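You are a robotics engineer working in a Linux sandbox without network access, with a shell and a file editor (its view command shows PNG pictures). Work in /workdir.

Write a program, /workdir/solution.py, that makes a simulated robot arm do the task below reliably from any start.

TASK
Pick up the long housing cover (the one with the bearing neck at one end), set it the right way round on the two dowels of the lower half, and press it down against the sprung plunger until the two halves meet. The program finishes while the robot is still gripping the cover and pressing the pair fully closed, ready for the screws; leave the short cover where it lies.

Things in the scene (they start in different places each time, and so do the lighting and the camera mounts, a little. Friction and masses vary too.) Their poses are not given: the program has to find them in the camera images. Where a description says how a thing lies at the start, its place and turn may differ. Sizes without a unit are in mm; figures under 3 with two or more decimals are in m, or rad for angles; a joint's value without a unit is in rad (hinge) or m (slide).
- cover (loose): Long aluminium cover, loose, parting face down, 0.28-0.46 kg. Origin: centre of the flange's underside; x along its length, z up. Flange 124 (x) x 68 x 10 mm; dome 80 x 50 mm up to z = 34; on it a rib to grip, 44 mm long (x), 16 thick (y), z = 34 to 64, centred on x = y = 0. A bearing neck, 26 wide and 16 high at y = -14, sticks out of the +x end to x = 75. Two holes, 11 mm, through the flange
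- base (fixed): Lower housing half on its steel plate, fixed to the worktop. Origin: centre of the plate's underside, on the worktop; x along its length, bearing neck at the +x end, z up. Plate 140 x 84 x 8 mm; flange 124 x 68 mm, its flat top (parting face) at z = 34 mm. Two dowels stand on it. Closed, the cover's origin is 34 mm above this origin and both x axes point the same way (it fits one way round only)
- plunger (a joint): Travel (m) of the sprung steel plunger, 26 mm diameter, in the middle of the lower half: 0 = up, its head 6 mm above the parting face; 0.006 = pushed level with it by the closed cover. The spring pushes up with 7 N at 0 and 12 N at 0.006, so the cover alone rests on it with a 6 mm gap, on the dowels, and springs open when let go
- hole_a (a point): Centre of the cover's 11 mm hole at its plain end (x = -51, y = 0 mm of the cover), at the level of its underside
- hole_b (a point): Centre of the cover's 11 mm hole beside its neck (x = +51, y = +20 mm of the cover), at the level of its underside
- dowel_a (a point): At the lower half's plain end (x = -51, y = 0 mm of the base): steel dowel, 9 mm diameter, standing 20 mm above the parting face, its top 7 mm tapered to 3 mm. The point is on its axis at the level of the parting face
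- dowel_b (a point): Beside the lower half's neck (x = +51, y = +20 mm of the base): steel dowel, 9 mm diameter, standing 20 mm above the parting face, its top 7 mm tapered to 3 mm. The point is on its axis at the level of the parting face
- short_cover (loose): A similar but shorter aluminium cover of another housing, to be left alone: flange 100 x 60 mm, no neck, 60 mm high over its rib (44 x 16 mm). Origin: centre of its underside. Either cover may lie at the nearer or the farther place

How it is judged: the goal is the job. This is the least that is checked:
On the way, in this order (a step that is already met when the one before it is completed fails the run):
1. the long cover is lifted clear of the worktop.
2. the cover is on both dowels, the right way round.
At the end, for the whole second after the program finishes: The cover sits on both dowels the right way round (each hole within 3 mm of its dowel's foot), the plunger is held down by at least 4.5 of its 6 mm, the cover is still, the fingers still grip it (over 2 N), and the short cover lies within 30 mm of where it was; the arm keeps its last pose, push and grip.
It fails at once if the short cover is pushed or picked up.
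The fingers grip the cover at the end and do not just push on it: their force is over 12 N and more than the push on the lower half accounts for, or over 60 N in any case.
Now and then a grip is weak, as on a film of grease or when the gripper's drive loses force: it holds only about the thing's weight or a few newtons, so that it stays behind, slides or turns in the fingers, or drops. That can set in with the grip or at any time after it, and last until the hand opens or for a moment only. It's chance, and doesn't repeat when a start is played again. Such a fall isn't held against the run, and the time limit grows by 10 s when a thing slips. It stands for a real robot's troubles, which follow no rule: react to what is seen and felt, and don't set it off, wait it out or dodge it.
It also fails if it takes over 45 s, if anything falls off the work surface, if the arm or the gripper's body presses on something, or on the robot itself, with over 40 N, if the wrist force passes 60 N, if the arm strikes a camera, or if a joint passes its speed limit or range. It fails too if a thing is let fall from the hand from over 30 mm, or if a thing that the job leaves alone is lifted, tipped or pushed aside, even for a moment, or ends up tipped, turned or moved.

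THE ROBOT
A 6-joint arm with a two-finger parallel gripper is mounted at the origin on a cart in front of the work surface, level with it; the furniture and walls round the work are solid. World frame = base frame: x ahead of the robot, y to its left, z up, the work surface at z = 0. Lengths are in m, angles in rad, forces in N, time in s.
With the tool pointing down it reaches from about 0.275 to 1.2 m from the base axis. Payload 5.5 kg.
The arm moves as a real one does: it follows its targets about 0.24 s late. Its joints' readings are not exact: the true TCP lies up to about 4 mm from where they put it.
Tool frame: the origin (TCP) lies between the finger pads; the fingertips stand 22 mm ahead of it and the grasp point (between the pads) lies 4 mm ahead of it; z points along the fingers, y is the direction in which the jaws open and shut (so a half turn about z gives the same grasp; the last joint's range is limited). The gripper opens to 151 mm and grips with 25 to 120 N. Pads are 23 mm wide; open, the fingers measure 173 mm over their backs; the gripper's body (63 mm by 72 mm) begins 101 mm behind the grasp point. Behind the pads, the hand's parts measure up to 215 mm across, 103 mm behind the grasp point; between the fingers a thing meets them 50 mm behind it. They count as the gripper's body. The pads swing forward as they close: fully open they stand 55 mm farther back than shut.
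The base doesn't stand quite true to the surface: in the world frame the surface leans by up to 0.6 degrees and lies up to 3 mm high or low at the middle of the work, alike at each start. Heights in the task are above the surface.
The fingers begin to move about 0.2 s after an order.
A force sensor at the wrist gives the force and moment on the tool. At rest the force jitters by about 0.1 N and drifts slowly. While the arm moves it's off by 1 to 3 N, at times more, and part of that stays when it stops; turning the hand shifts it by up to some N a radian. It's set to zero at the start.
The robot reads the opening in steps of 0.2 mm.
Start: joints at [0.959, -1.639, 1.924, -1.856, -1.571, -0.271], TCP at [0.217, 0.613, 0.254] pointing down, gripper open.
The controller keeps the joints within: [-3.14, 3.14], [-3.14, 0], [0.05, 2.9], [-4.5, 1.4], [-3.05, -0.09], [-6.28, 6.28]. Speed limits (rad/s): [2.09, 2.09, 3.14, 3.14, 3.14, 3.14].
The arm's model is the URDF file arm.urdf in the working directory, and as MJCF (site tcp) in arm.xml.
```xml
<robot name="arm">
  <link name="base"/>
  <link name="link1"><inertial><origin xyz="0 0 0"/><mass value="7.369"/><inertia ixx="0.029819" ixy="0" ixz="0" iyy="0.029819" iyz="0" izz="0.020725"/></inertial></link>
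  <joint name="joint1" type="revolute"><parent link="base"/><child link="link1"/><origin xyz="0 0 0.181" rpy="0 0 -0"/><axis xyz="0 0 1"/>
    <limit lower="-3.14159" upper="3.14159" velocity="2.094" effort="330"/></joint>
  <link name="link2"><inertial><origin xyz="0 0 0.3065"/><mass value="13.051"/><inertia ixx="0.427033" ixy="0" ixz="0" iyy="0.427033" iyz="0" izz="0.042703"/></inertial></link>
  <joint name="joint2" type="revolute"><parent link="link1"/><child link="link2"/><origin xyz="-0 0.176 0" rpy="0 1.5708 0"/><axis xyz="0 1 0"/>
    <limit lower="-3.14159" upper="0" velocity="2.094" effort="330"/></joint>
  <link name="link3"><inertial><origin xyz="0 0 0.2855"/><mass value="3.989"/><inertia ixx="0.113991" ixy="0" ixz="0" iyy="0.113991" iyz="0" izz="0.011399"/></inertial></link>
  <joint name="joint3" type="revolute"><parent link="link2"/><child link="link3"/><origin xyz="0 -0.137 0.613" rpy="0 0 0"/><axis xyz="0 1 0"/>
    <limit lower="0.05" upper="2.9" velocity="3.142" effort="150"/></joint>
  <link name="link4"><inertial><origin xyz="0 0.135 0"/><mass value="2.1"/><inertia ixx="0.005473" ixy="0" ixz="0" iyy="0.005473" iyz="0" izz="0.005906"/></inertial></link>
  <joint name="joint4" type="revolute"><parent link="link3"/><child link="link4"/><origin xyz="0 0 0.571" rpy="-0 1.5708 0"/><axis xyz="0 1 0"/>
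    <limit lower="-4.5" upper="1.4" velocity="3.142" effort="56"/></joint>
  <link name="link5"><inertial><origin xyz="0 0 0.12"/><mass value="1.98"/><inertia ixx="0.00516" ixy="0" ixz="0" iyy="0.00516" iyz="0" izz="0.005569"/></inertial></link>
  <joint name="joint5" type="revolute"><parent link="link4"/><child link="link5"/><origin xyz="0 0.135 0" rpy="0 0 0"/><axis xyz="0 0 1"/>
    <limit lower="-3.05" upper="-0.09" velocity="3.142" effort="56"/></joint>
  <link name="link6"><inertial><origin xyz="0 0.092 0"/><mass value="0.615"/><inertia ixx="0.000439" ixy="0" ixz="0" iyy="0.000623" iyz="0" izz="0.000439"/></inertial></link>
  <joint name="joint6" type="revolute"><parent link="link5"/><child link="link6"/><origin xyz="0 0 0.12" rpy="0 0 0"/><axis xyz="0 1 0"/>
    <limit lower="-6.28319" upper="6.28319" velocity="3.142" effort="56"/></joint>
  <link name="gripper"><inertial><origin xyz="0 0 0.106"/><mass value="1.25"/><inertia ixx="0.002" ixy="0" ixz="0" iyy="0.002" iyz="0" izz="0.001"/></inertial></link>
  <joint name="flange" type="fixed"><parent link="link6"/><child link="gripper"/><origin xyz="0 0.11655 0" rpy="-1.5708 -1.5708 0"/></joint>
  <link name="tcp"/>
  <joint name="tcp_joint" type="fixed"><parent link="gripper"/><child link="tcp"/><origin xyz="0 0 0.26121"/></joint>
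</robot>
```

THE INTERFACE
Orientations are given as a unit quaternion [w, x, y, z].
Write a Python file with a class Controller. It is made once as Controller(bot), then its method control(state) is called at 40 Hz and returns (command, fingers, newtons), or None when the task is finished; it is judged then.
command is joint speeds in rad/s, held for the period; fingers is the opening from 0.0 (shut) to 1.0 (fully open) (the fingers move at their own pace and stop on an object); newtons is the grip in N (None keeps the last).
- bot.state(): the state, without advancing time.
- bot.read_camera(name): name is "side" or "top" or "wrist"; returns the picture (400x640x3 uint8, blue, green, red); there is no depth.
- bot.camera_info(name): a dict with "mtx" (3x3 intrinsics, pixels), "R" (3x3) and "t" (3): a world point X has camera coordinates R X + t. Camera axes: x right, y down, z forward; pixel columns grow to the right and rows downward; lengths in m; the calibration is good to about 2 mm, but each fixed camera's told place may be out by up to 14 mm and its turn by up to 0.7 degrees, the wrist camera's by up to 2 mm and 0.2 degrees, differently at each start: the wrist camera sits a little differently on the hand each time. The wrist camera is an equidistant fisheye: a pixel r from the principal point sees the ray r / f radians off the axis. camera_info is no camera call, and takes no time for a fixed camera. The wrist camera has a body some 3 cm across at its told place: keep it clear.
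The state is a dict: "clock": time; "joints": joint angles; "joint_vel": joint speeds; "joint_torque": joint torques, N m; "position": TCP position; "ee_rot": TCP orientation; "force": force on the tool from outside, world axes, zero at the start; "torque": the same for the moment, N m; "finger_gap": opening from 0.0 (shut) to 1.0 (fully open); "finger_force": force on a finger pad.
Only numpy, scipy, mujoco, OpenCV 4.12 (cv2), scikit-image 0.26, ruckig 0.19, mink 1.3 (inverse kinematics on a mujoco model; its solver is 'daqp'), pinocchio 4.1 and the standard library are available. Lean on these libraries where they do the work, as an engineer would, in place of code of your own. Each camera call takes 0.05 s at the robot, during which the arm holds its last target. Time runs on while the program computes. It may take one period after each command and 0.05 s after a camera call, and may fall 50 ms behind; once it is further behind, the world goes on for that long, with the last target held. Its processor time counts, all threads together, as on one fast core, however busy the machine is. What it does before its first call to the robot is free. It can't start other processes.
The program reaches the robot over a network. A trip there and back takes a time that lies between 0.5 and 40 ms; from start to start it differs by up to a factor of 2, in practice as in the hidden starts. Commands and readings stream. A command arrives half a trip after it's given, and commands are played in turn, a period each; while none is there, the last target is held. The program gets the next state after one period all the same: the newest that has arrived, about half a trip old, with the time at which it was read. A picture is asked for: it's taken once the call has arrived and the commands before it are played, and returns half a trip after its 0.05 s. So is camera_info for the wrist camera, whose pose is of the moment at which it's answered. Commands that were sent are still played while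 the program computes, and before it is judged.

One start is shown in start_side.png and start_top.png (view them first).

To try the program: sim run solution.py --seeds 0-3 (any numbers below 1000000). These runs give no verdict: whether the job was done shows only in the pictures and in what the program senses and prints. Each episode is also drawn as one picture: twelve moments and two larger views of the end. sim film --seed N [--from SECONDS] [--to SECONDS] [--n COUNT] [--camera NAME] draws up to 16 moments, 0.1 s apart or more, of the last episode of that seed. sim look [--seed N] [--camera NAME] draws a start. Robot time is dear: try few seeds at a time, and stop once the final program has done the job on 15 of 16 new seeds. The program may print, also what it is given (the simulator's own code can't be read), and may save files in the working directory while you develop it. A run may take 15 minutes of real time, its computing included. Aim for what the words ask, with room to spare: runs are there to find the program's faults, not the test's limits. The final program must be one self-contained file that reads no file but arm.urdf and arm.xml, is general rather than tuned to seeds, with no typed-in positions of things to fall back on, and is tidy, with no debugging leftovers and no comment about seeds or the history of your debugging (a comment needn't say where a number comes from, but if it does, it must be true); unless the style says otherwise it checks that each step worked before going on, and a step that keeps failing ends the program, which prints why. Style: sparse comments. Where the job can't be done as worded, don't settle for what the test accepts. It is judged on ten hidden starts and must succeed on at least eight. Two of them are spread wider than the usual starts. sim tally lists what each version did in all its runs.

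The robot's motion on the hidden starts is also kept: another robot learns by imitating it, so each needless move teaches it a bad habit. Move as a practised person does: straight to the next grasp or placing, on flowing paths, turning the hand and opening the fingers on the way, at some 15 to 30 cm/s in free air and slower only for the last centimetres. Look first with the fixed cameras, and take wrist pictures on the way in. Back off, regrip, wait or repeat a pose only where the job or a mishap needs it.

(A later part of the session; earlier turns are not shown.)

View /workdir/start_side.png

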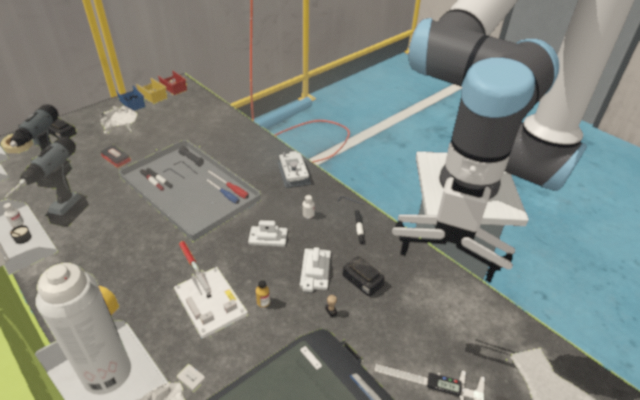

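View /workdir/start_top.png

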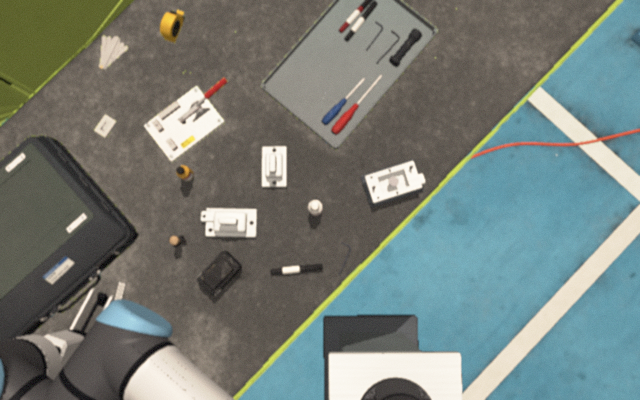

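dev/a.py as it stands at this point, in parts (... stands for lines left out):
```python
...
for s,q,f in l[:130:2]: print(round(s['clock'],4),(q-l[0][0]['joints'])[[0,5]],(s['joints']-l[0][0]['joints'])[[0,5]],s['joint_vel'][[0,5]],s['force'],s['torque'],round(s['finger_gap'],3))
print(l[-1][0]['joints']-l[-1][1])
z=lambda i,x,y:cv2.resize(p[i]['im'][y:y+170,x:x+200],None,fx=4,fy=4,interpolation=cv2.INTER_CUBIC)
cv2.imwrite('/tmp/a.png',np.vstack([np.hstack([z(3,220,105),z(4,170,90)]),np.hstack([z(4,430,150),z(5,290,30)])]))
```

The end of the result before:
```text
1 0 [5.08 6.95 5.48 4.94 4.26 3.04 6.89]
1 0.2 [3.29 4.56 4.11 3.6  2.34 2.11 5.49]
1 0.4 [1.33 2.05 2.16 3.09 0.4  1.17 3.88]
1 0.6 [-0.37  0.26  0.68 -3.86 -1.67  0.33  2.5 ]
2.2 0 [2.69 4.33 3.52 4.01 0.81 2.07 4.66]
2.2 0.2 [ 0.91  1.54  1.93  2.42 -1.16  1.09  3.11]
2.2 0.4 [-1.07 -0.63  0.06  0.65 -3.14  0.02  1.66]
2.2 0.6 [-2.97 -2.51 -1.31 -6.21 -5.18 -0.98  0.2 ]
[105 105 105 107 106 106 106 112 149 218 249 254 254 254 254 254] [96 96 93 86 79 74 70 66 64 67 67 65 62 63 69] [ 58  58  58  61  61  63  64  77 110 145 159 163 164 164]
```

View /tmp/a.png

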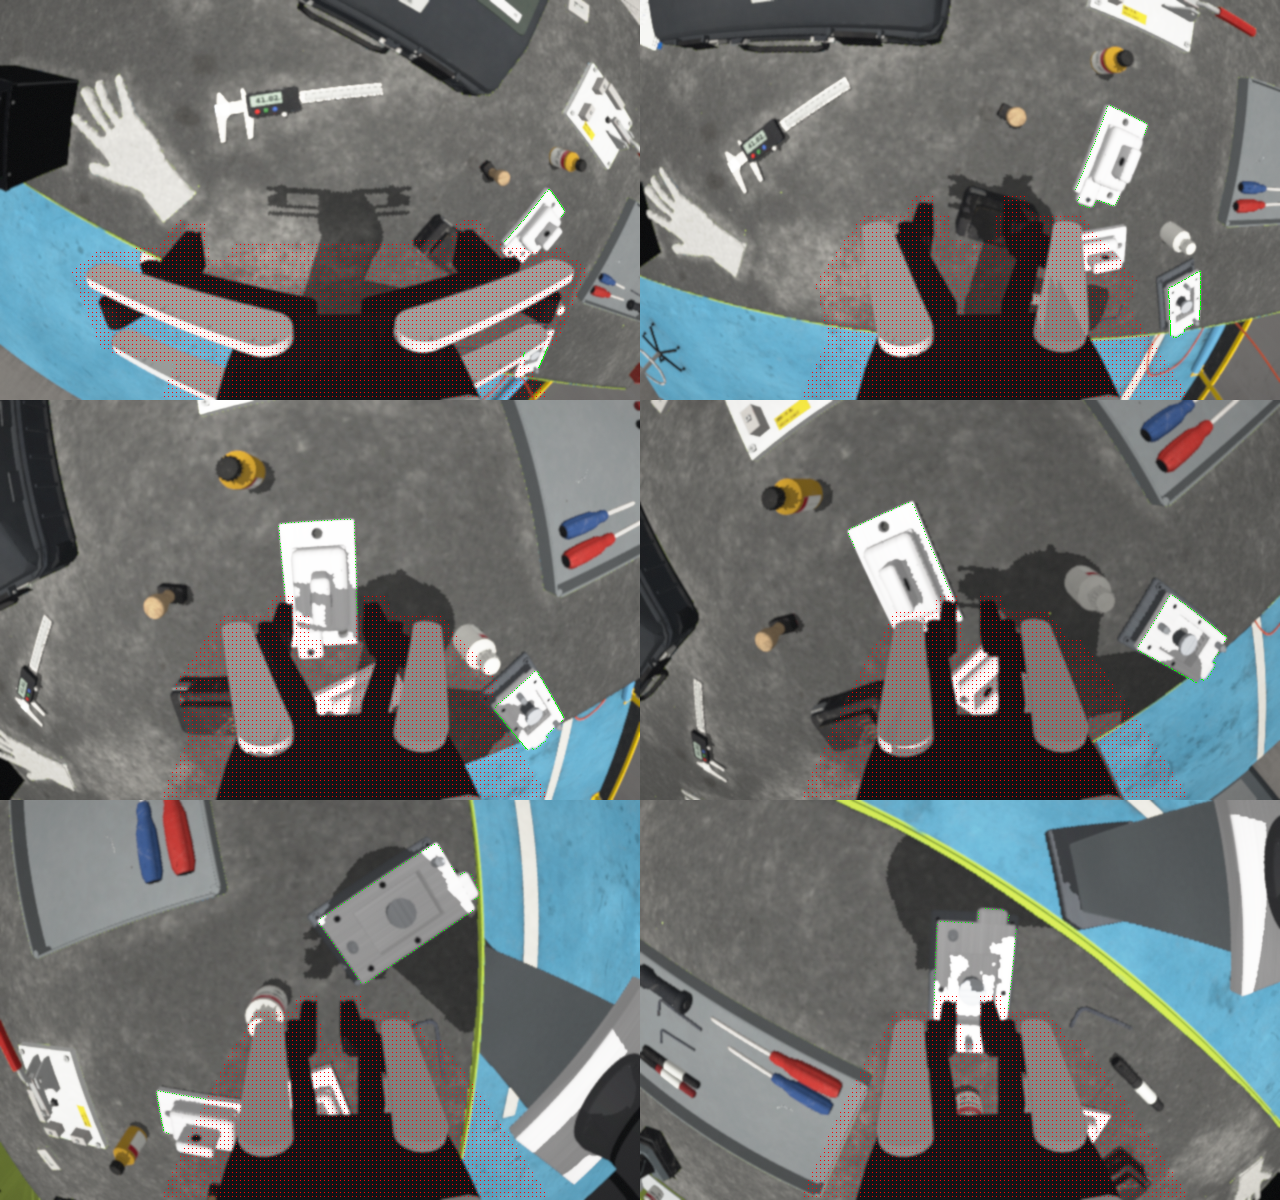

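```bash
cd /workdir; python - <<'E'
s=open('dev/vis.py').read()
s=s.replace("BLOOM = 0.0\n","BLOOM = 0.4  # pixels by which a bright part looks larger on each side\n").replace("(side * 6, side","(side * 9, side")
s=s.replace("import cv2\nimport numpy as np\n","import cv2\nimport mink\nimport mujoco\nimport numpy as np\nimport ruckig\n")
s=s.replace("spread(10, 0.01, 0.01, 10)))","spread(10, 3, 0.01, 10)))")
s+='''

def survey(view):
    """Poses of the long cover and of the lower half; alike in outline, they differ in their marks."""
    guesses = rectangles(view)
    fits = [[fit_flat(view, shape, guess) for guess in guesses] for shape in (COVER, BASE)]
    merit = [[fit.share + min(view.marks_contrast(shape, fit.pose), 0.15) for fit in row]
             for shape, row in zip((COVER, BASE), fits)]
    _, cover, base = max(((m + n, a, b) for m, a in zip(merit[0], fits[0]) for n, b in zip(merit[1], fits[1])
                          if np.linalg.norm(offset(a.pose, b.pose)[:2]) > 60 * MM), key=lambda pair: pair[0])
    if min(cover.share, base.share) < 0.7:
        return None
    return [level_pose(*fit.pose[:2, 3], 0, yaw_of(fit.pose)) for fit in (cover, base)]


class Part:
    """The current belief about a part that lies still."""

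    def __init__(self, shape, T):
        self.shape, self.pose = shape, T
        self.spread, self.sightings = spread(15, 3, 0.01, 3), 0

    def in_sight(self, view, points):
        return view.visible(self.shape, self.pose).sum() >= points

    def update(self, view):
        start = self.pose
        if not self.sightings:
            start = view.search(self.shape, start, 39 * MM, np.radians([-2, 2]))[1]
        fit = view.fit(self.shape, start, self.pose, self.spread)
        if fit.seen < (14 if self.sightings else 30) or fit.share < 0.65:
            return False
        self.pose, self.sightings = fit.pose, self.sightings + 1
        self.spread = np.hypot(fit.sigma, spread(3, 1.2, 0, 0.4))
        return True


# ------------------------------------------------------------------ motion

DT = 0.025
DOWN = pose(rot=np.diag([1.0, -1.0, -1.0]))


class Profile:
    """A jerk-limited move of some coordinates that may be given a new goal at any time."""

    def __init__(self, position, acceleration, jerk):
        n = len(position)
        self.generator, self.io, self.out = ruckig.Ruckig(n, DT), ruckig.InputParameter(n), ruckig.OutputParameter(n)
        self.io.max_acceleration, self.io.max_jerk = acceleration, jerk
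        self.io.max_velocity = [1.0] * n
        self.io.synchronization = ruckig.Synchronization.Phase
        self.set(position)

    def set(self, position):
        self.io.current_position = self.io.target_position = list(position)
        self.io.current_velocity = self.io.current_acceleration = [0.0] * len(position)
        self.time_left = 0.0

    def aim(self, goal, speed):
        self.io.target_position, self.io.max_velocity = list(goal), list(speed)
        trajectory = ruckig.Trajectory(len(goal))
        self.generator.calculate(self.io, trajectory)
        self.time_left = trajectory.duration

    def step(self):
        if self.time_left > 0:
            self.generator.update(self.io, self.out)
            self.out.pass_to_input(self.io)
            self.time_left = max(self.out.trajectory.duration - self.out.time, 0.0)

    @property
    def position(self):
        return np.array(self.io.current_position)


class Arm:
    """The hand's target: `across` holds x, y, yaw and two tilts, `height` holds z."""

    def __init__(self):
        model = mujoco.MjModel.from_xml_path("arm.xml")
        self.kinematics = mink.Configuration(model)
        self.task = mink.FrameTask("tcp", "site", position_cost=1.0, orientation_cost=0.5)
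        speeds = {f"joint{i + 1}": v for i, v in enumerate([1.5, 1.5, 2.2, 2.2, 2.2, 2.6])}
        self.limits = [mink.ConfigurationLimit(model), mink.VelocityLimit(model, speeds)]

    def start(self, joints):
        self.kinematics.update(np.array(joints))
        T = self.kinematics.get_transform_frame_to_world("tcp", "site").as_matrix()
        self.across = Profile(self.coordinates(T, 0.0), [0.6, 0.6, 3.5, 1.5, 1.5], [3.5, 3.5, 20, 10, 10])
        self.height = Profile([T[2, 3]], [0.7], [5.0])

    @staticmethod
    def coordinates(T, near_yaw):
        upright = (T @ DOWN)[:3, :3]
        axis = np.cross([0, 0, 1], upright[:, 2])
        tilt = axis / np.sinc(np.arccos(min(upright[2, 2], 1.0)) / np.pi)
        yaw = near_yaw + (yaw_of(turn(-tilt) @ upright) - near_yaw + np.pi) % (2 * np.pi) - np.pi
        return np.array([T[0, 3], T[1, 3], yaw, tilt[0], tilt[1]])

    @property
    def z(self):
        return self.height.position[0]

    @property
    def target(self):
        x, y, yaw, *tilt = self.across.position
        return pose((x, y, self.z), turn((*tilt, 0)) @ turn((0, 0, yaw))) @ DOWN

    def head_for(self, T, speed=0.28):
        here = self.across.position
        goal = self.coordinates(T, here[2])
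        swing = np.arctan2(goal[1], goal[0]) - np.arctan2(here[1], here[0])
        last_joint = self.kinematics.q[5] + swing - (goal[2] - here[2])
        if abs(last_joint) > 5.9:
            goal[2] += 2 * np.pi * np.sign(last_joint)
        way = abs(goal[:2] - here[:2]) + 1e-9
        speed *= way.max() / np.linalg.norm(way)
        self.across.aim(goal, [speed, speed, 1.7, 0.6, 0.6])

    def to_height(self, z, speed):
        self.height.aim([z], [speed])

    def set_target(self, T):
        self.across.set(self.coordinates(T, self.across.position[2]))
        self.height.set([T[2, 3]])

    def step(self):
        self.across.step()
        self.height.step()
        self.task.set_target(mink.SE3.from_matrix(self.target))
        speeds = mink.solve_ik(self.kinematics, [self.task], DT, "daqp", damping=1e-8, limits=self.limits)
        self.kinematics.integrate_inplace(speeds, DT)
        return speeds


# -------------------------------------------------------------------- task

STROKE = 0.151
PICK_GAP = 48 * MM
GRIP_FORCE = 80.0
PRESS_FORCE = 26.0
GRASP = pose((0, 0, 62 * MM)) @ DOWN  # the tool in the cover's frame: fingertips 6 mm over the dome
CLOSED = pose((0, 0, 34 * MM))
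PLUNGER_TRAVEL = 6 * MM
CARRY_HEIGHT = 88 * MM
HOVER = 55 * MM


class Mishap(Exception):
    """A step did not work; the cover has to be gripped afresh."""


class Failure(Exception):
    """The job cannot go on."""


def tcp_pose(state):
    return pose(state["position"], Rotation.from_quat(state["ee_rot"], scalar_first=True).as_matrix())


def beyond(value, band):
    size = np.linalg.norm(value)
    return value * max(size - band, 0) / max(size, 1e-9)


class Controller:
    def __init__(self, bot):
        self.bot, self.arm = bot, Arm()
        self.state = bot.state()
        self.arm.start(self.state["joints"])
        self.opening = STROKE
        self.wrenches = deque(maxlen=10)
        info = bot.camera_info("wrist")
        self.wrist_mtx = np.array(info["mtx"])
        self.wrist_mount = inv(tcp_pose(self.state)) @ inv(pose(info["t"], info["R"]))
        self.held = None
        self.script = self.job()

    def control(self, state):
        self.state = state
        self.wrenches.append(np.r_[state["force"], state["torque"]])
        try:
            next(self.script)
        except StopIteration:
            return None
        except Failure as failure:
            self.say(f"giving up: {failure}")
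            return None
        return self.arm.step(), self.opening / STROKE, GRIP_FORCE

    def say(self, text):
        print(f"{self.state['clock']:5.1f} s  {text}")

    @property
    def hand(self):
        return tcp_pose(self.state)

    @property
    def gap(self):
        return self.state["finger_gap"] * STROKE

    def wrench(self, samples):
        return np.mean(list(self.wrenches)[-samples:], 0)

    def wait(self, seconds):
        for _ in range(round(seconds / DT)):
            yield

    def job(self):
        self.find_parts()
        yield from self.pick()
        yield from self.carry()
        yield from self.press()

    # ---- looking

    def fixed_view(self, name):
        info = self.bot.camera_info(name)
        return View(self.bot.read_camera(name), np.array(info["mtx"]), inv(pose(info["t"], info["R"])))

    def find_parts(self):
        for _ in range(3):
            poses = survey(self.fixed_view("top"))
            if poses:
                self.cover, self.base = Part(COVER, poses[0]), Part(BASE, poses[1])
                return
        raise Failure("the long cover and the lower half are not both to be seen")

    def wrist_view(self, picture, hand):
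        blockers = [(hand_boxes(self.gap), hand)]
        return View(picture, self.wrist_mtx, hand @ self.wrist_mount, True, blockers)

    def forecast(self):
        """What the wrist camera would have in sight now, without taking a picture."""
        view = self.wrist_view(None, self.hand)
        if self.held is not None:
            view.blockers.append((COVER_BULK, self.hand @ self.held))
        return view

    def snapshot(self):
        """A wrist picture, and the hand's pose at the start of its 0.05 s."""
        before = self.state
        picture = self.bot.read_camera("wrist")
        after = self.state = self.bot.state()
        share = np.clip(1 - 0.05 / max(after["clock"] - before["clock"], 0.05), 0, 1)
        way = share * offset(tcp_pose(before), tcp_pose(after))
        hand = tcp_pose(before) @ pose(way[:3], turn(way[3:]))
        return self.wrist_view(picture, hand), hand

    def look_at_cover(self):
        view, _ = self.snapshot()
        told = self.cover.pose
        if not self.cover.update(view):
            return False
        if not self.base.sightings:
            # The fixed camera's error is much the same for both parts.
            self.base.pose = pose(self.cover.pose[:3, 3] - told[:3, 3]) @ self.base.pose
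        return True

    def look_at_pair(self):
        view, hand = self.snapshot()
        self.check_held(view, hand)
        yield
        view.blockers.append((COVER_BULK, hand @ self.held))
        return self.base.update(view)

    def check_held(self, view, hand):
        expected = hand @ self.held
        fit = view.fit(COVER, expected, expected, [4 * MM, 2 * MM, 2 * MM, 0.005, 0.02, 0.02])
        self.held = inv(hand) @ fit.pose

    # ---- picking

    def pick(self):
        arm = self.arm
        # The camera has to lead on the way to the lower half, or the cover would hide it.
        ahead = self.base.pose[:3, 0] @ (self.base.pose[:3, 3] - self.cover.pose[:3, 3])
        grasp = GRASP if ahead > 0 else level_pose(0, 0, 0, np.pi) @ GRASP
        self.opening = PICK_GAP

        def steer():
            goal = self.cover.pose @ grasp
            arm.head_for(goal)
            drop = abs(arm.z - goal[2, 3] - HOVER)
            arm.to_height(goal[2, 3] + HOVER, np.clip(drop / (arm.across.time_left + 0.01), 0.04, 0.2))

        steer()
        while arm.across.time_left > 0 and not (arm.across.time_left < 1.1 and self.cover.in_sight(self.forecast(), 50)):
            yield
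        if self.look_at_cover():
            steer()
        yield from self.wait(0.2)
        while arm.across.time_left > 0.1:
            yield
        for _ in range(4):
            if self.look_at_cover():
                break
            yield from self.wait(0.2)
        else:
            raise Failure("the wrist camera does not find the cover")
        goal = self.cover.pose @ grasp
        arm.head_for(goal)
        while np.linalg.norm(arm.target[:2, 3] - goal[:2, 3]) > 8 * MM:
            yield
        arm.to_height(goal[2, 3], 0.13)
        while arm.height.time_left > 0 or arm.across.time_left > 0:
            yield

        self.opening = 0.0
        firm = 0
        for _ in range(round(2.0 / DT)):
            yield
            firm = firm + 1 if self.state["finger_force"] > 0.8 * GRIP_FORCE else 0
            if firm >= 3:
                break
        self.held = inv(grasp)

    # ---- carrying

    def carry(self):
        arm = self.arm
        lift = self.cover.pose[2, 3] + CARRY_HEIGHT + GRASP[2, 3]
        arm.to_height(lift, 0.2)
        while lift - arm.z > 25 * MM:
            yield

        def goal():
            return self.base.pose @ CLOSED @ inv(self.held)

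        arm.head_for(goal())
        while arm.across.time_left > 0.1 and not (arm.across.time_left < 0.6 and self.base.in_sight(self.forecast(), 55)):
            yield
        yield from self.look_at_pair()
        arm.head_for(goal())
        yield from self.wait(0.1)
        while arm.across.time_left > 0.1:
            yield
        yield from self.look_at_pair()
        arm.head_for(goal())
        arm.to_height(goal()[2, 3] + 20 * MM, 0.08)
        while arm.z > goal()[2, 3] + 26 * MM or arm.across.time_left > 0:
            yield

    # ---- pressing

    def press(self):
        arm = self.arm
        closed_z = (self.base.pose @ CLOSED @ inv(self.held))[2, 3]
        while arm.height.time_left > 0.15:
            yield
        tare, touch_z, steady = None, None, 0
        for _ in range(round(10 / DT)):
            z = self.hand[2, 3]
            if z > closed_z + 25 * MM or tare is None:
                tare = self.wrench(10)
            force = (self.wrench(3) - tare)[:3]
            if touch_z is None and force[2] > 4 and z < closed_z + 11 * MM:
                touch_z = z
            if (touch_z is None or arm.z > touch_z - PLUNGER_TRAVEL) and force[2] < 14:
                sink = 15 * MM
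            else:
                sink = 0.1 * MM * (PRESS_FORCE - force[2])
            slide = 0.3 * MM * beyond(force[:2], 2.5)
            arm.set_target(pose(np.r_[slide, -sink] * DT) @ arm.target)
            steady = steady + 1 if abs(force[2] - PRESS_FORCE) < 3 else 0
            if steady > 20:
                break
            yield
        self.say(f"{closed_z=} {touch_z=} {z=}")
        self.check_held(*self.snapshot())
'''
s=s.replace("from dataclasses","from collections import deque\nfrom dataclasses")
s=s.replace('''        self.grey = cv2.min(cv2.min(picture[..., 0], picture[..., 1]), picture[..., 2]).astype(np.float32)
''','''        if picture is not None:
            self.grey = np.float32(cv2.min(cv2.min(picture[..., 0], picture[..., 1]), picture[..., 2]))
''').replace("np.array(self.grey.shape[::-1])","PICTURE_SIZE").replace("view.grey.shape[::-1]","PICTURE_SIZE").replace("MM = 1e-3\n","MM = 1e-3\nPICTURE_SIZE = np.array([640, 400])\n")
open('solution.py','w').write(s)
E
cat > dev/wrap.py <<'E'


import pickle, os, time
_C = Controller
_fit = View.fit
_L = dict(steps=[], pics=[], fits=[])
def _f(self, shape, start, prior, sp):
    r = _fit(self, shape, start, prior, sp)
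    if self.fisheye:
        _L['fits'].append((len(_L['pics'])-1, 'c' if shape is COVER else 'b', r.pose, r.sigma, r.seen, r.share))
    return r
View.fit = _f
class Controller(_C):
    def wrist_view(self, picture, hand):
        if picture is not None:
            _L['pics'].append(dict(im=picture, hand=hand, t=self.state['clock'], gap=self.gap, mount=self.wrist_mount, mtx=self.wrist_mtx, held=self.held))
        return super().wrist_view(picture, hand)
    def control(self, state):
        t = time.process_time()
        try:
            r = super().control(state)
            r = _inject(self, r)
        except Exception:
            import traceback; traceback.print_exc(); r = None
        _L['steps'].append((state, self.arm.target, self.opening, time.process_time()-t))
        if r is None:
            k = len(os.listdir('dev/logs')); print('log', k)
            pickle.dump(_L, open(f'dev/logs/{k}.pkl', 'wb'))
        return r
def _inject(self, r): return r
E
cat > dev/go.sh <<'E'
cd /workdir; mkdir -p dev/logs; cat solution.py dev/wrap.py $2 > dev/run.py; sim run dev/run.py --seeds $1
E
cat > dev/show.py <<'E'
import sys,pickle;sys.path.insert(0,'.')
from solution import *
np.set_printoptions(precision=2,suppress=True,linewidth=220)
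L=pickle.load(open(f'dev/logs/{sys.argv[1]}.pkl','rb'))
ims=[cv2.resize(p['im'],None,fx=1.25,fy=1.25) for p in L['pics']]
for i,k,T,sg,n,sh in L['fits']:
    p=L['pics'][i];v=View(None,p['mtx'],p['hand']@p['mount'],True,[(hand_boxes(p['gap']),p['hand'])])
    if k=='b' and p['held'] is not None:v.blockers.append((COVER_BULK,p['hand']@p['held']))
    S=COVER if k=='c' else BASE
    o=offset(p['hand']@DOWN,T)
    print(i,'%.2f'%p['t'],k,n,'%.2f'%sh,T[:3,3]*1e3,'%.2f'%np.degrees(yaw_of(T)),'rel',o[:3]*1e3,np.degrees(o[3:]),'sig',sg*1e3)
    for q in v.project(apply(T,S.top[v.visible(S,T)])):cv2.circle(ims[i],(int(q[0]*1.25+.6),int(q[1]*1.25+.6)),1,(0,200,0) if k=='c' else (0,0,255),-1)
if len(ims)%2:ims.append(ims[0]*0)
cv2.imwrite('/tmp/a.png',np.vstack([np.hstack(ims[i:i+2]) for i in range(0,len(ims),2)]))
if len(sys.argv)>2:
  a,b,n=float(sys.argv[2]),float(sys.argv[3]),int(sys.argv[4])
  for s,T,op,cpu in L['steps'][::n]:
    if a<=s['clock']<=b:print('%.2f'%s['clock'],s['position']*1e3,(T[:3,3]-s['position'])*1e3,'F',s['force'],'M',s['torque'],'gap %.1f ff %.0f'%(s['finger_gap']*151,s['finger_force']))
print('cpu',np.sort([x[3] for x in L['steps']])[-6:]*1e3,np.median([x[3] for x in L['steps']])*1e3)
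E
bash dev/go.sh 0; python dev/show.py 0 0 30 3
```

View /tmp/a.png

```text
seed 0: ran (11.33 s, 0.23 s of it while the program computed)
  peaks (forces smoothed over 0.04 s; joint_speed as a share of its limit): {'wrist_N': 24.91, 'joint_speed': 0.68}
  printed:
     10.0 s  closed_z=np.float64(0.09970230835930133) touch_z=np.float64(0.10682209920958409) z=np.float64(0.1009900307946903)
    log 0
seed 0 drawn, picture: /workdir/pics/film_3_0.png
1 run
0 2.02 c 63 0.95 [536.95 375.22  -0.05] -146.92 rel [ -64.33   50.53 -166.31] [-0.   -0.   31.92] sig [0.6  0.79 2.4  0.17 0.17 9.34]
1 2.43 c 102 1.00 [536.4  375.21   1.63] -147.62 rel [  -5.15   11.42 -139.79] [-0.   -0.01  5.83] sig [0.31 0.07 0.63 0.17 0.17 2.09]
2 5.41 c 67 0.96 [528.95 199.29  87.37] -125.23 rel [  0.05   0.   -64.29] [0.   0.19 0.07] sig [ 0.37  0.11  0.59  5.   14.7   2.97]
2 5.41 b 101 1.00 [524.8   57.6    1.08] -105.78 rel [ 118.06   78.52 -150.58] [ 0.03  0.01 19.51] sig [0.1  0.19 0.66 0.17 0.17 2.15]
3 6.01 c 51 0.73 [524.59  74.85  86.76] -109.14 rel [ -0.43  -0.13 -64.65] [0.   0.37 0.41] sig [ 1.63  0.11  0.61  5.   15.15  3.21]
3 6.01 b 28 1.00 [523.14  57.73   1.05] -105.85 rel [  16.04    4.26 -150.39] [0.02 0.1  3.71] sig [0.23 0.41 1.18 0.17 0.17 6.51]
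4 10.03 c 68 0.97 [523.06  56.6   37.51] -106.04 rel [  0.52  -0.08 -63.48] [-0.01  0.96  0.22] sig [ 0.33  0.11  0.59  5.   15.    3.08]
0.00 [217.27 612.63 254.01] [ 0.01 -0.01 -0.01] F [0. 0. 0.] M [-0. -0.  0.] gap 151.0 ff 0
0.35 [217.27 612.63 254.01] [ 0.44 -0.33 -0.84] F [0.06 0.18 0.03] M [ 0.01 -0.02  0.01] gap 151.0 ff 0
0.42 [217.34 612.6  253.96] [ 2.27 -1.72 -4.04] F [-0.19 -0.01  0.24] M [ 0.    0.   -0.01] gap 151.0 ff 0
0.50 [217.63 612.45 253.51] [ 6.3  -4.78 -8.32] F [-0.33  0.13  0.4 ] M [ 0.01  0.05 -0.  ] gap 148.9 ff 0
0.57 [218.67 611.71 251.97] [ 12.15  -9.19 -11.64] F [-1.21  1.17 -0.62] M [ 0.08  0.07 -0.  ] gap 141.0 ff 0
0.65 [221.05 609.94 249.22] [ 19.24 -14.48 -13.75] F [-1.04  1.55  0.48] M [ 0.08  0.12 -0.03] gap 130.9 ff 0
0.72 [225.29 606.79 245.6 ] [ 27.07 -20.32 -14.98] F [-1.82 -0.33 -0.15] M [0.11 0.12 0.01] gap 118.9 ff 0
0.80 [231.71 602.05 241.44] [ 35.19 -26.42 -15.68] F [-1.65  0.98 -0.79] M [ 0.11  0.14 -0.  ] gap 105.1 ff 0
0.88 [240.48 595.57 236.93] [ 42.59 -31.99 -16.03] F [-1.42  0.47 -1.1 ] M [ 0.12  0.16 -0.  ] gap 89.7 ff 0
0.95 [251.65 587.41 232.3 ] [ 48.14 -36.3  -16.25] F [-1.85 -0.45 -1.36] M [0.1  0.12 0.  ] gap 76.6 ff 0
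1.02 [264.88 577.77 227.59] [ 51.65 -39.14 -16.4 ] F [ 1.42  1.71 -0.17] M [ 0.08  0.09 -0.  ] gap 64.6 ff 0
1.10 [279.57 567.03 222.8 ] [ 53.7  -40.88 -16.47] F [-0.64  0.33 -0.76] M [0.04 0.07 0.  ] gap 52.6 ff 0
1.18 [295.17 555.58 217.98] [ 54.85 -41.92 -16.5 ] F [-0.54 -0.75  0.04] M [0.03 0.06 0.  ] gap 48.1 ff 0
1.25 [311.31 543.74 213.19] [ 55.45 -42.55 -16.57] F [-1.27  0.25  0.14] M [-0.01  0.02  0.  ] gap 48.1 ff 0
1.32 [327.69 531.6  208.32] [ 55.81 -42.89 -16.56] F [-2.36  0.25 -0.61] M [-0.01  0.04 -0.01] gap 48.1 ff 0
1.40 [344.22 519.31 203.44] [ 56.03 -43.09 -16.54] F [-0.92  2.22 -0.86] M [0.02 0.02 0.  ] gap 48.1 ff 0
1.48 [360.85 506.96 198.59] [ 56.14 -43.22 -16.54] F [-0.77  0.37  0.44] M [ 0.01  0.04 -0.  ] gap 48.1 ff 0
1.55 [377.52 494.56 193.74] [ 56.22 -43.3  -16.55] F [-1.27  1.11  0.3 ] M [-0.    0.01 -0.01] gap 48.1 ff 0
1.62 [394.21 482.14 188.89] [ 56.27 -43.36 -16.55] F [-0.73  1.27  1.44] M [ 0.    0.02 -0.  ] gap 48.1 ff 0
1.70 [410.91 469.7  184.04] [ 56.31 -43.4  -16.56] F [-1.11 -0.22 -0.23] M [-0.01  0.03 -0.01] gap 48.1 ff 0
1.77 [427.62 457.25 179.19] [ 56.12 -43.26 -16.57] F [-1.78  1.13 -0.93] M [-0.02  0.02 -0.02] gap 48.1 ff 0
1.85 [444.33 444.8  174.35] [ 54.75 -42.25 -16.59] F [ 0.1  -1.22 -0.84] M [-0.04  0.01  0.  ] gap 48.1 ff 0
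1.93 [460.86 432.46 169.46] [ 51.33 -39.69 -16.55] F [ 0.9  -0.19 -0.01] M [-0.06 -0.01 -0.  ] gap 48.1 ff 0
2.05 [486.69 413.09 161.48] [ 35.97 -28.1  -13.53] F [ 2.27 -1.33  0.03] M [-0.19 -0.21 -0.01] gap 48.1 ff 0
2.12 [498.81 403.75 157.34] [ 31.09 -23.73 -15.02] F [-1.52 -0.93  0.12] M [-0.1  -0.08 -0.  ] gap 48.1 ff 0
2.20 [509.   396.01 153.26] [ 24.88 -18.31 -16.64] F [-2.1  -1.77  0.27] M [-0.09 -0.05 -0.  ] gap 48.1 ff 0
2.27 [517.66 389.61 148.74] [ 17.95 -13.01 -17.81] F [ 0.55 -0.83  0.65] M [-0.13 -0.08 -0.02] gap 48.1 ff 0
2.35 [524.39 384.76 143.75] [ 12.16  -9.13 -18.52] F [-0.09 -1.52 -0.66] M [-0.13 -0.1  -0.  ] gap 48.1 ff 0
2.48 [531.65 379.4  134.47] [  5.27  -4.18 -15.05] F [-0.86 -1.77 -1.01] M [-0.1  -0.05 -0.  ] gap 48.1 ff 0
2.56 [533.83 377.73 130.11] [  2.85  -2.51 -18.16] F [-0.59 -1.31  0.44] M [-0.07 -0.04 -0.01] gap 48.1 ff 0
2.63 [535.25 376.7  125.51] [  1.19  -1.48 -22.96] F [-0.54 -1.48  0.2 ] M [-0.06 -0.04 -0.01] gap 48.1 ff 0
2.71 [536.04 376.1  119.78] [  0.36  -0.89 -26.98] F [-0.87 -0.73 -0.44] M [-0.06 -0.   -0.01] gap 48.1 ff 0
2.78 [536.4  375.76 112.66] [  0.    -0.55 -29.61] F [ 0.22 -0.98 -1.01] M [-0.06 -0.   -0.02] gap 48.1 ff 0
2.86 [536.55 375.57 104.47] [ -0.15  -0.35 -30.59] F [-0.92 -1.65  0.38] M [-0.05  0.01 -0.02] gap 48.1 ff 0
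2.93 [536.61 375.45  95.63] [ -0.21  -0.24 -28.45] F [-0.46 -0.5   0.09] M [-0.04  0.01  0.  ] gap 48.1 ff 0
3.01 [536.59 375.37  86.74] [ -0.19  -0.15 -22.56] F [-2.09 -2.37 -0.3 ] M [-0.03  0.03 -0.01] gap 48.1 ff 0
3.08 [536.49 375.28  78.8 ] [ -0.09  -0.07 -15.17] F [-0.19 -0.16 -0.26] M [-0.04  0.01 -0.02] gap 48.1 ff 0
3.16 [536.37 375.21  72.78] [ 0.03 -0.   -9.15] F [-1.18 -1.34 -1.35] M [-0.05  0.01  0.  ] gap 48.1 ff 0
3.23 [536.31 375.18  68.86] [ 0.09  0.03 -5.23] F [-0.54 -1.54 -0.81] M [-0.05  0.01 -0.01] gap 48.1 ff 0
3.31 [536.32 375.18  66.54] [ 0.08  0.03 -2.92] F [-0.58 -1.5  -0.65] M [-0.06  0.02 -0.01] gap 48.1 ff 0
3.38 [536.35 375.19  65.24] [ 0.05  0.02 -1.61] F [-1.   -1.28 -0.61] M [-0.05  0.01 -0.01] gap 41.6 ff 0
3.46 [536.36 375.2   64.51] [ 0.04  0.01 -0.88] F [-1.17 -0.99 -0.12] M [-0.04  0.02 -0.02] gap 29.7 ff 0
3.53 [536.38 375.2   64.1 ] [ 0.02  0.01 -0.48] F [-1.04 -0.78 -0.32] M [-0.03  0.03 -0.  ] gap 17.7 ff 0
3.61 [537.28 375.52  64.88] [-0.88 -0.31 -1.25] F [-3.32 -1.88 15.75] M [-0.45  1.04 -0.01] gap 10.5 ff 85
3.68 [537.29 375.52  64.84] [-0.89 -0.31 -0.86] F [-4.87 -2.89 17.2 ] M [-0.8   1.61 -0.02] gap 10.5 ff 85
3.76 [537.29 375.52  64.84] [-0.89 -0.31  1.6 ] F [-4.83 -2.96 16.78] M [-0.77  1.59 -0.03] gap 10.5 ff 85
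3.83 [537.24 375.52  64.95] [-0.84 -0.3   7.66] F [ 0.81 -0.58  3.87] M [ 0.17 -0.52 -0.01] gap 10.5 ff 83
3.91 [536.42 375.21  65.4 ] [-0.02 -0.   17.31] F [-0.82 -1.11 -4.62] M [-0.05  0.08  0.01] gap 10.5 ff 82
3.98 [535.96 375.04  68.22] [ 0.44  0.17 27.95] F [-1.52 -0.95 -3.83] M [-0.04  0.   -0.03] gap 10.5 ff 82
4.06 [535.93 375.03  74.13] [ 0.47  0.19 36.92] F [-0.77 -1.34 -3.43] M [-0.02 -0.01 -0.01] gap 10.5 ff 82
4.13 [536.03 375.06  83.01] [ 0.37  0.15 42.53] F [-0.76 -3.36 -4.35] M [-0.04 -0.01 -0.01] gap 10.5 ff 82
4.21 [536.23 375.14  94.27] [ 0.17  0.   43.38] F [ 0.24 -1.45 -3.16] M [-0.03 -0.01 -0.01] gap 10.5 ff 82
4.28 [536.46 375.23 106.79] [-0.11 -1.15 39.17] F [-0.84 -1.13 -3.05] M [-0.03 -0.   -0.01] gap 10.5 ff 82
4.36 [536.65 375.2  119.15] [-0.47 -4.64 31.19] F [-1.03 -1.12 -3.42] M [ 0.02 -0.02 -0.01] gap 10.5 ff 82
4.43 [536.71 374.63 129.96] [ -0.87 -10.9   21.61] F [-1.36 -0.42 -2.21] M [ 0.08 -0.02 -0.01] gap 10.5 ff 82
4.51 [536.62 372.74 138.26] [ -1.26 -19.22  13.37] F [-0.49 -0.4  -2.46] M [ 0.11 -0.01 -0.03] gap 10.5 ff 82
4.58 [536.35 368.79 143.82] [ -1.65 -28.85   7.81] F [-0.52 -0.33 -2.55] M [ 0.17 -0.02 -0.01] gap 10.5 ff 82
4.66 [535.95 362.22 147.17] [ -2.06 -39.21   4.46] F [-0.35 -0.68 -2.92] M [ 0.2  -0.02 -0.01] gap 10.5 ff 82
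4.73 [535.47 352.72 149.1 ] [ -2.51 -49.31   2.53] F [-0.12 -0.55 -1.91] M [ 0.23 -0.   -0.03] gap 10.5 ff 82
4.81 [534.87 340.13 150.15] [ -2.92 -57.55   1.48] F [-0.96 -1.15 -3.16] M [ 0.19 -0.03  0.  ] gap 10.5 ff 82
4.88 [534.32 324.71 150.84] [ -3.38 -63.11   0.79] F [ 0.03 -1.43 -2.09] M [ 0.14 -0.01 -0.02] gap 10.5 ff 82
4.96 [533.65 307.08 151.22] [ -3.71 -66.46   0.41] F [-0.5  -0.77 -2.31] M [ 0.08 -0.01 -0.02] gap 10.5 ff 82
5.03 [532.9  288.01 151.44] [ -3.97 -68.36   0.19] F [ 0.08 -1.42 -3.85] M [ 0.03 -0.02  0.  ] gap 10.5 ff 82
5.11 [532.08 268.1  151.57] [ -4.16 -69.42   0.06] F [-2.28 -1.26 -4.66] M [-0.    0.   -0.02] gap 10.5 ff 82
5.18 [531.2  247.71 151.63] [ -4.29 -70.01  -0.  ] F [-0.94 -3.84 -4.09] M [-0.01  0.01 -0.01] gap 10.5 ff 82
5.26 [530.28 227.06 151.65] [ -4.37 -70.34  -0.03] F [-0.11 -2.5  -2.52] M [-0.04 -0.03 -0.01] gap 10.5 ff 82
5.33 [529.33 206.27 151.66] [ -4.42 -70.49  -0.03] F [-0.4  -1.49 -3.77] M [-0.03  0.01 -0.02] gap 10.5 ff 82
5.46 [527.69 172.4  151.62] [ -3.68 -56.75   0.01] F [-1.54 -3.33 -2.57] M [-0.42 -0.02 -0.01] gap 10.5 ff 82
5.53 [526.73 155.41 151.62] [ -2.85 -57.64   0.01] F [-0.24 -1.56 -2.08] M [-0.02 -0.   -0.03] gap 10.5 ff 82
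5.61 [525.86 138.58 151.53] [ -1.82 -55.42   0.09] F [-0.54 -0.66 -2.62] M [-0.04  0.02 -0.  ] gap 10.5 ff 82
5.68 [525.31 121.76 151.49] [ -1.11 -49.83   0.13] F [ 0.19 -0.82 -1.76] M [-0.13  0.02 -0.02] gap 10.5 ff 82
5.76 [525.   105.93 151.47] [ -0.64 -41.87   0.16] F [-0.4  -3.17 -2.74] M [-0.17 -0.   -0.01] gap 10.5 ff 82
5.83 [524.8   92.   151.44] [ -0.29 -32.42   0.19] F [ 0.24 -3.21 -3.38] M [-0.23 -0.02 -0.02] gap 10.5 ff 82
5.91 [524.69  80.55 151.42] [ -0.02 -22.6    0.2 ] F [ 0.12 -3.18 -2.58] M [-0.28 -0.02  0.  ] gap 10.5 ff 82
6.03 [524.57  67.79 151.39] [ 0.26 -9.97  0.22] F [-0.16 -2.22 -2.85] M [-0.23 -0.02 -0.  ] gap 10.5 ff 82
6.11 [524.55  63.55 151.38] [-0.09 -5.74 -0.59] F [-0.31 -1.71 -2.98] M [-0.18 -0.02 -0.02] gap 10.5 ff 82
6.18 [524.55  61.05 151.32] [-1.   -3.31 -3.97] F [-0.38 -1.85 -2.4 ] M [-0.13 -0.05 -0.01] gap 10.5 ff 82
6.26 [524.42  59.6  150.84] [-1.15 -1.92 -9.09] F [-0.71 -2.01 -2.61] M [-0.09 -0.04 -0.01] gap 10.5 ff 82
6.33 [524.11  58.77 149.18] [ -0.84  -1.09 -13.43] F [-0.72 -1.66 -1.97] M [-0.04 -0.04  0.01] gap 10.5 ff 82
6.41 [523.78  58.29 146.04] [ -0.52  -0.62 -16.29] F [-0.53 -1.56 -2.57] M [-0.06 -0.01 -0.03] gap 10.5 ff 82
6.48 [523.53  58.03 141.74] [ -0.26  -0.35 -17.63] F [-1.05 -1.77 -2.65] M [-0.04 -0.02 -0.03] gap 10.5 ff 82
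6.56 [523.37  57.89 136.72] [ -0.1   -0.21 -15.68] F [-1.7  -2.46 -3.12] M [-0.02 -0.03  0.01] gap 10.5 ff 82
6.63 [523.22  57.82 131.54] [  0.05  -0.14 -11.63] F [-0.55 -1.38 -3.37] M [-0.03 -0.04 -0.02] gap 10.5 ff 82
6.71 [523.07  57.79 127.17] [ 0.2  -0.11 -8.38] F [ 0.43 -1.2  -2.99] M [-0.02 -0.03  0.  ] gap 10.5 ff 82
6.78 [523.    57.77 123.97] [ 0.26 -0.1  -6.31] F [-0.89 -1.72 -3.47] M [-0.03 -0.02 -0.02] gap 10.5 ff 82
6.86 [522.99  57.76 121.63] [ 0.27 -0.08 -5.1 ] F [-0.27 -1.4  -2.93] M [-0.01 -0.02 -0.  ] gap 10.5 ff 82
6.93 [523.    57.75 119.83] [ 0.26 -0.07 -4.41] F [-0.42 -1.16 -2.58] M [-0.01 -0.02 -0.01] gap 10.5 ff 82
7.01 [523.01  57.74 118.32] [ 0.26 -0.07 -4.03] F [-0.59 -1.55 -2.93] M [-0.03 -0.02 -0.01] gap 10.5 ff 82
7.08 [523.01  57.74 116.99] [ 0.25 -0.06 -3.83] F [-0.34 -1.32 -2.99] M [-0.01 -0.04 -0.  ] gap 10.5 ff 82
7.16 [523.02  57.74 115.75] [ 0.25 -0.06 -3.71] F [-0.26 -0.83 -2.23] M [-0.01 -0.03 -0.01] gap 10.5 ff 82
7.23 [523.02  57.74 114.56] [ 0.25 -0.06 -3.65] F [-0.2  -0.72 -3.18] M [-0.02 -0.04 -0.03] gap 10.5 ff 82
7.31 [523.02  57.74 113.4 ] [ 0.25 -0.06 -3.62] F [-0.07 -1.46 -3.14] M [-0.03 -0.03 -0.01] gap 10.5 ff 82
7.38 [523.02  57.73 112.26] [ 0.25 -0.06 -3.6 ] F [-0.27 -1.53 -2.9 ] M [-0.03 -0.03 -0.02] gap 10.5 ff 82
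7.46 [523.02  57.74 111.13] [ 0.25 -0.06 -3.59] F [-0.31 -1.28 -3.09] M [-0.03 -0.02  0.  ] gap 10.5 ff 82
7.53 [523.02  57.74 110.  ] [ 0.25 -0.06 -3.58] F [ 0.06 -1.1  -3.05] M [-0.01 -0.04 -0.  ] gap 10.5 ff 82
7.61 [523.02  57.74 108.87] [ 0.25 -0.06 -3.58] F [-0.12 -1.22 -3.3 ] M [-0.01 -0.04 -0.01] gap 10.5 ff 82
7.68 [523.02  57.74 107.75] [ 0.25 -0.06 -3.58] F [-0.57 -1.25 -2.93] M [-0.01 -0.04 -0.  ] gap 10.5 ff 82
7.76 [523.22  57.69 106.82] [ 0.05 -0.01 -3.79] F [-1.22 -0.86  4.03] M [ 0.05  0.41 -0.02] gap 10.5 ff 83
7.83 [523.45  57.64 105.94] [-0.18  0.04 -4.03] F [-1.56 -0.93  4.85] M [0.06 0.59 0.  ] gap 10.5 ff 83
7.91 [523.48  57.63 104.87] [-0.21  0.05 -4.09] F [-1.95 -0.61  5.99] M [0.07 0.74 0.01] gap 10.5 ff 84
7.98 [523.51  57.62 103.8 ] [-0.24  0.05 -3.13] F [-2.77 -1.35  6.54] M [0.07 0.9  0.01] gap 10.5 ff 84
8.06 [523.52  57.61 102.81] [-0.26  0.06 -2.27] F [-2.47 -0.86  7.14] M [0.1  0.99 0.02] gap 10.5 ff 84
8.13 [523.54  57.61 102.09] [-0.27  0.07 -1.67] F [-2.86 -1.06  7.83] M [0.1  1.11 0.  ] gap 10.5 ff 84
8.21 [523.55  57.6  101.61] [-0.29  0.07 -1.3 ] F [-3.36 -0.88  8.67] M [0.12 1.21 0.03] gap 10.5 ff 84
8.28 [523.58  57.55 101.32] [-0.33  0.13 -1.1 ] F [-4.91 -2.05 11.72] M [-0.21  1.84  0.06] gap 10.5 ff 85
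8.36 [523.62  57.48 101.2 ] [-0.43  0.19 -1.06] F [-7.64 -2.46 16.19] M [-0.23  2.88  0.06] gap 10.5 ff 85
8.43 [523.64  57.46 101.15] [-0.58  0.2  -1.05] F [-9.98 -1.9  20.22] M [-0.07  3.75  0.06] gap 10.5 ff 86
8.51 [523.65  57.46 101.13] [-0.75  0.2  -1.04] F [-11.01  -1.36  22.4 ] M [0.05 4.22 0.03] gap 10.5 ff 86
8.58 [523.63  57.46 101.12] [-0.91  0.21 -1.03] F [-10.98  -1.1   22.96] M [0.12 4.21 0.05] gap 10.5 ff 86
8.66 [523.59  57.46 101.1 ] [-1.05  0.21 -1.01] F [-10.1   -1.25  22.07] M [0.18 3.85 0.05] gap 10.5 ff 86
8.73 [523.53  57.47 101.09] [-1.14  0.21 -1.01] F [-8.28 -1.06 20.67] M [0.2  3.2  0.05] gap 10.5 ff 86
8.81 [523.46  57.48 101.08] [-1.18  0.21 -1.02] F [-6.58 -1.05 18.54] M [0.2  2.46 0.04] gap 10.5 ff 86
8.88 [523.39  57.49 101.07] [-1.18  0.21 -1.05] F [-5.06 -0.95 16.76] M [0.23 1.82 0.05] gap 10.5 ff 85
8.96 [523.34  57.5  101.06] [-1.16  0.21 -1.09] F [-3.72 -1.06 15.72] M [0.21 1.32 0.06] gap 10.5 ff 85
9.03 [523.29  57.5  101.05] [-1.13  0.2  -1.13] F [-3.02 -1.08 15.31] M [0.22 1.   0.06] gap 10.5 ff 85
9.11 [523.27  57.5  101.04] [-1.11  0.2  -1.18] F [-2.79 -1.07 15.13] M [0.24 0.86 0.07] gap 10.5 ff 85
9.18 [523.26  57.5  101.04] [-1.1   0.2  -1.23] F [-2.73 -0.97 15.73] M [0.25 0.86 0.06] gap 10.5 ff 85
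9.26 [523.26  57.5  101.03] [-1.1   0.21 -1.27] F [-3.18 -0.89 16.76] M [0.3  1.05 0.04] gap 10.5 ff 85
9.33 [523.26  57.5  101.02] [-1.11  0.21 -1.31] F [-3.71 -0.65 18.01] M [0.32 1.29 0.06] gap 10.5 ff 85
9.41 [523.27  57.5  101.01] [-1.14  0.22 -1.33] F [-4.46 -0.53 19.35] M [0.36 1.56 0.02] gap 10.5 ff 86
9.48 [523.28  57.5  101.01] [-1.19  0.23 -1.35] F [-4.92 -0.53 20.37] M [0.41 1.78 0.06] gap 10.5 ff 86
9.56 [523.28  57.5  101.  ] [-1.24  0.24 -1.36] F [-5.17 -0.38 21.12] M [0.42 1.91 0.06] gap 10.5 ff 86
9.63 [523.27  57.5  100.99] [-1.29  0.25 -1.37] F [-5.21 -0.47 21.34] M [0.42 1.93 0.03] gap 10.5 ff 86
9.71 [523.27  57.5  100.99] [-1.33  0.26 -1.38] F [-5.08 -0.55 21.38] M [0.4  1.88 0.06] gap 10.5 ff 86
9.78 [523.26  57.5  100.99] [-1.37  0.27 -1.39] F [-4.79 -0.73 21.2 ] M [0.38 1.74 0.04] gap 10.5 ff 86
9.86 [523.25  57.51 100.99] [-1.39  0.28 -1.4 ] F [-4.5  -0.74 20.86] M [0.36 1.55 0.06] gap 10.5 ff 86
9.93 [523.24  57.51 100.99] [-1.41  0.28 -1.41] F [-3.98 -0.77 20.54] M [0.31 1.39 0.06] gap 10.5 ff 86
cpu [ 11.72  11.84  14.21  18.45  22.28 510.85] 0.0
```

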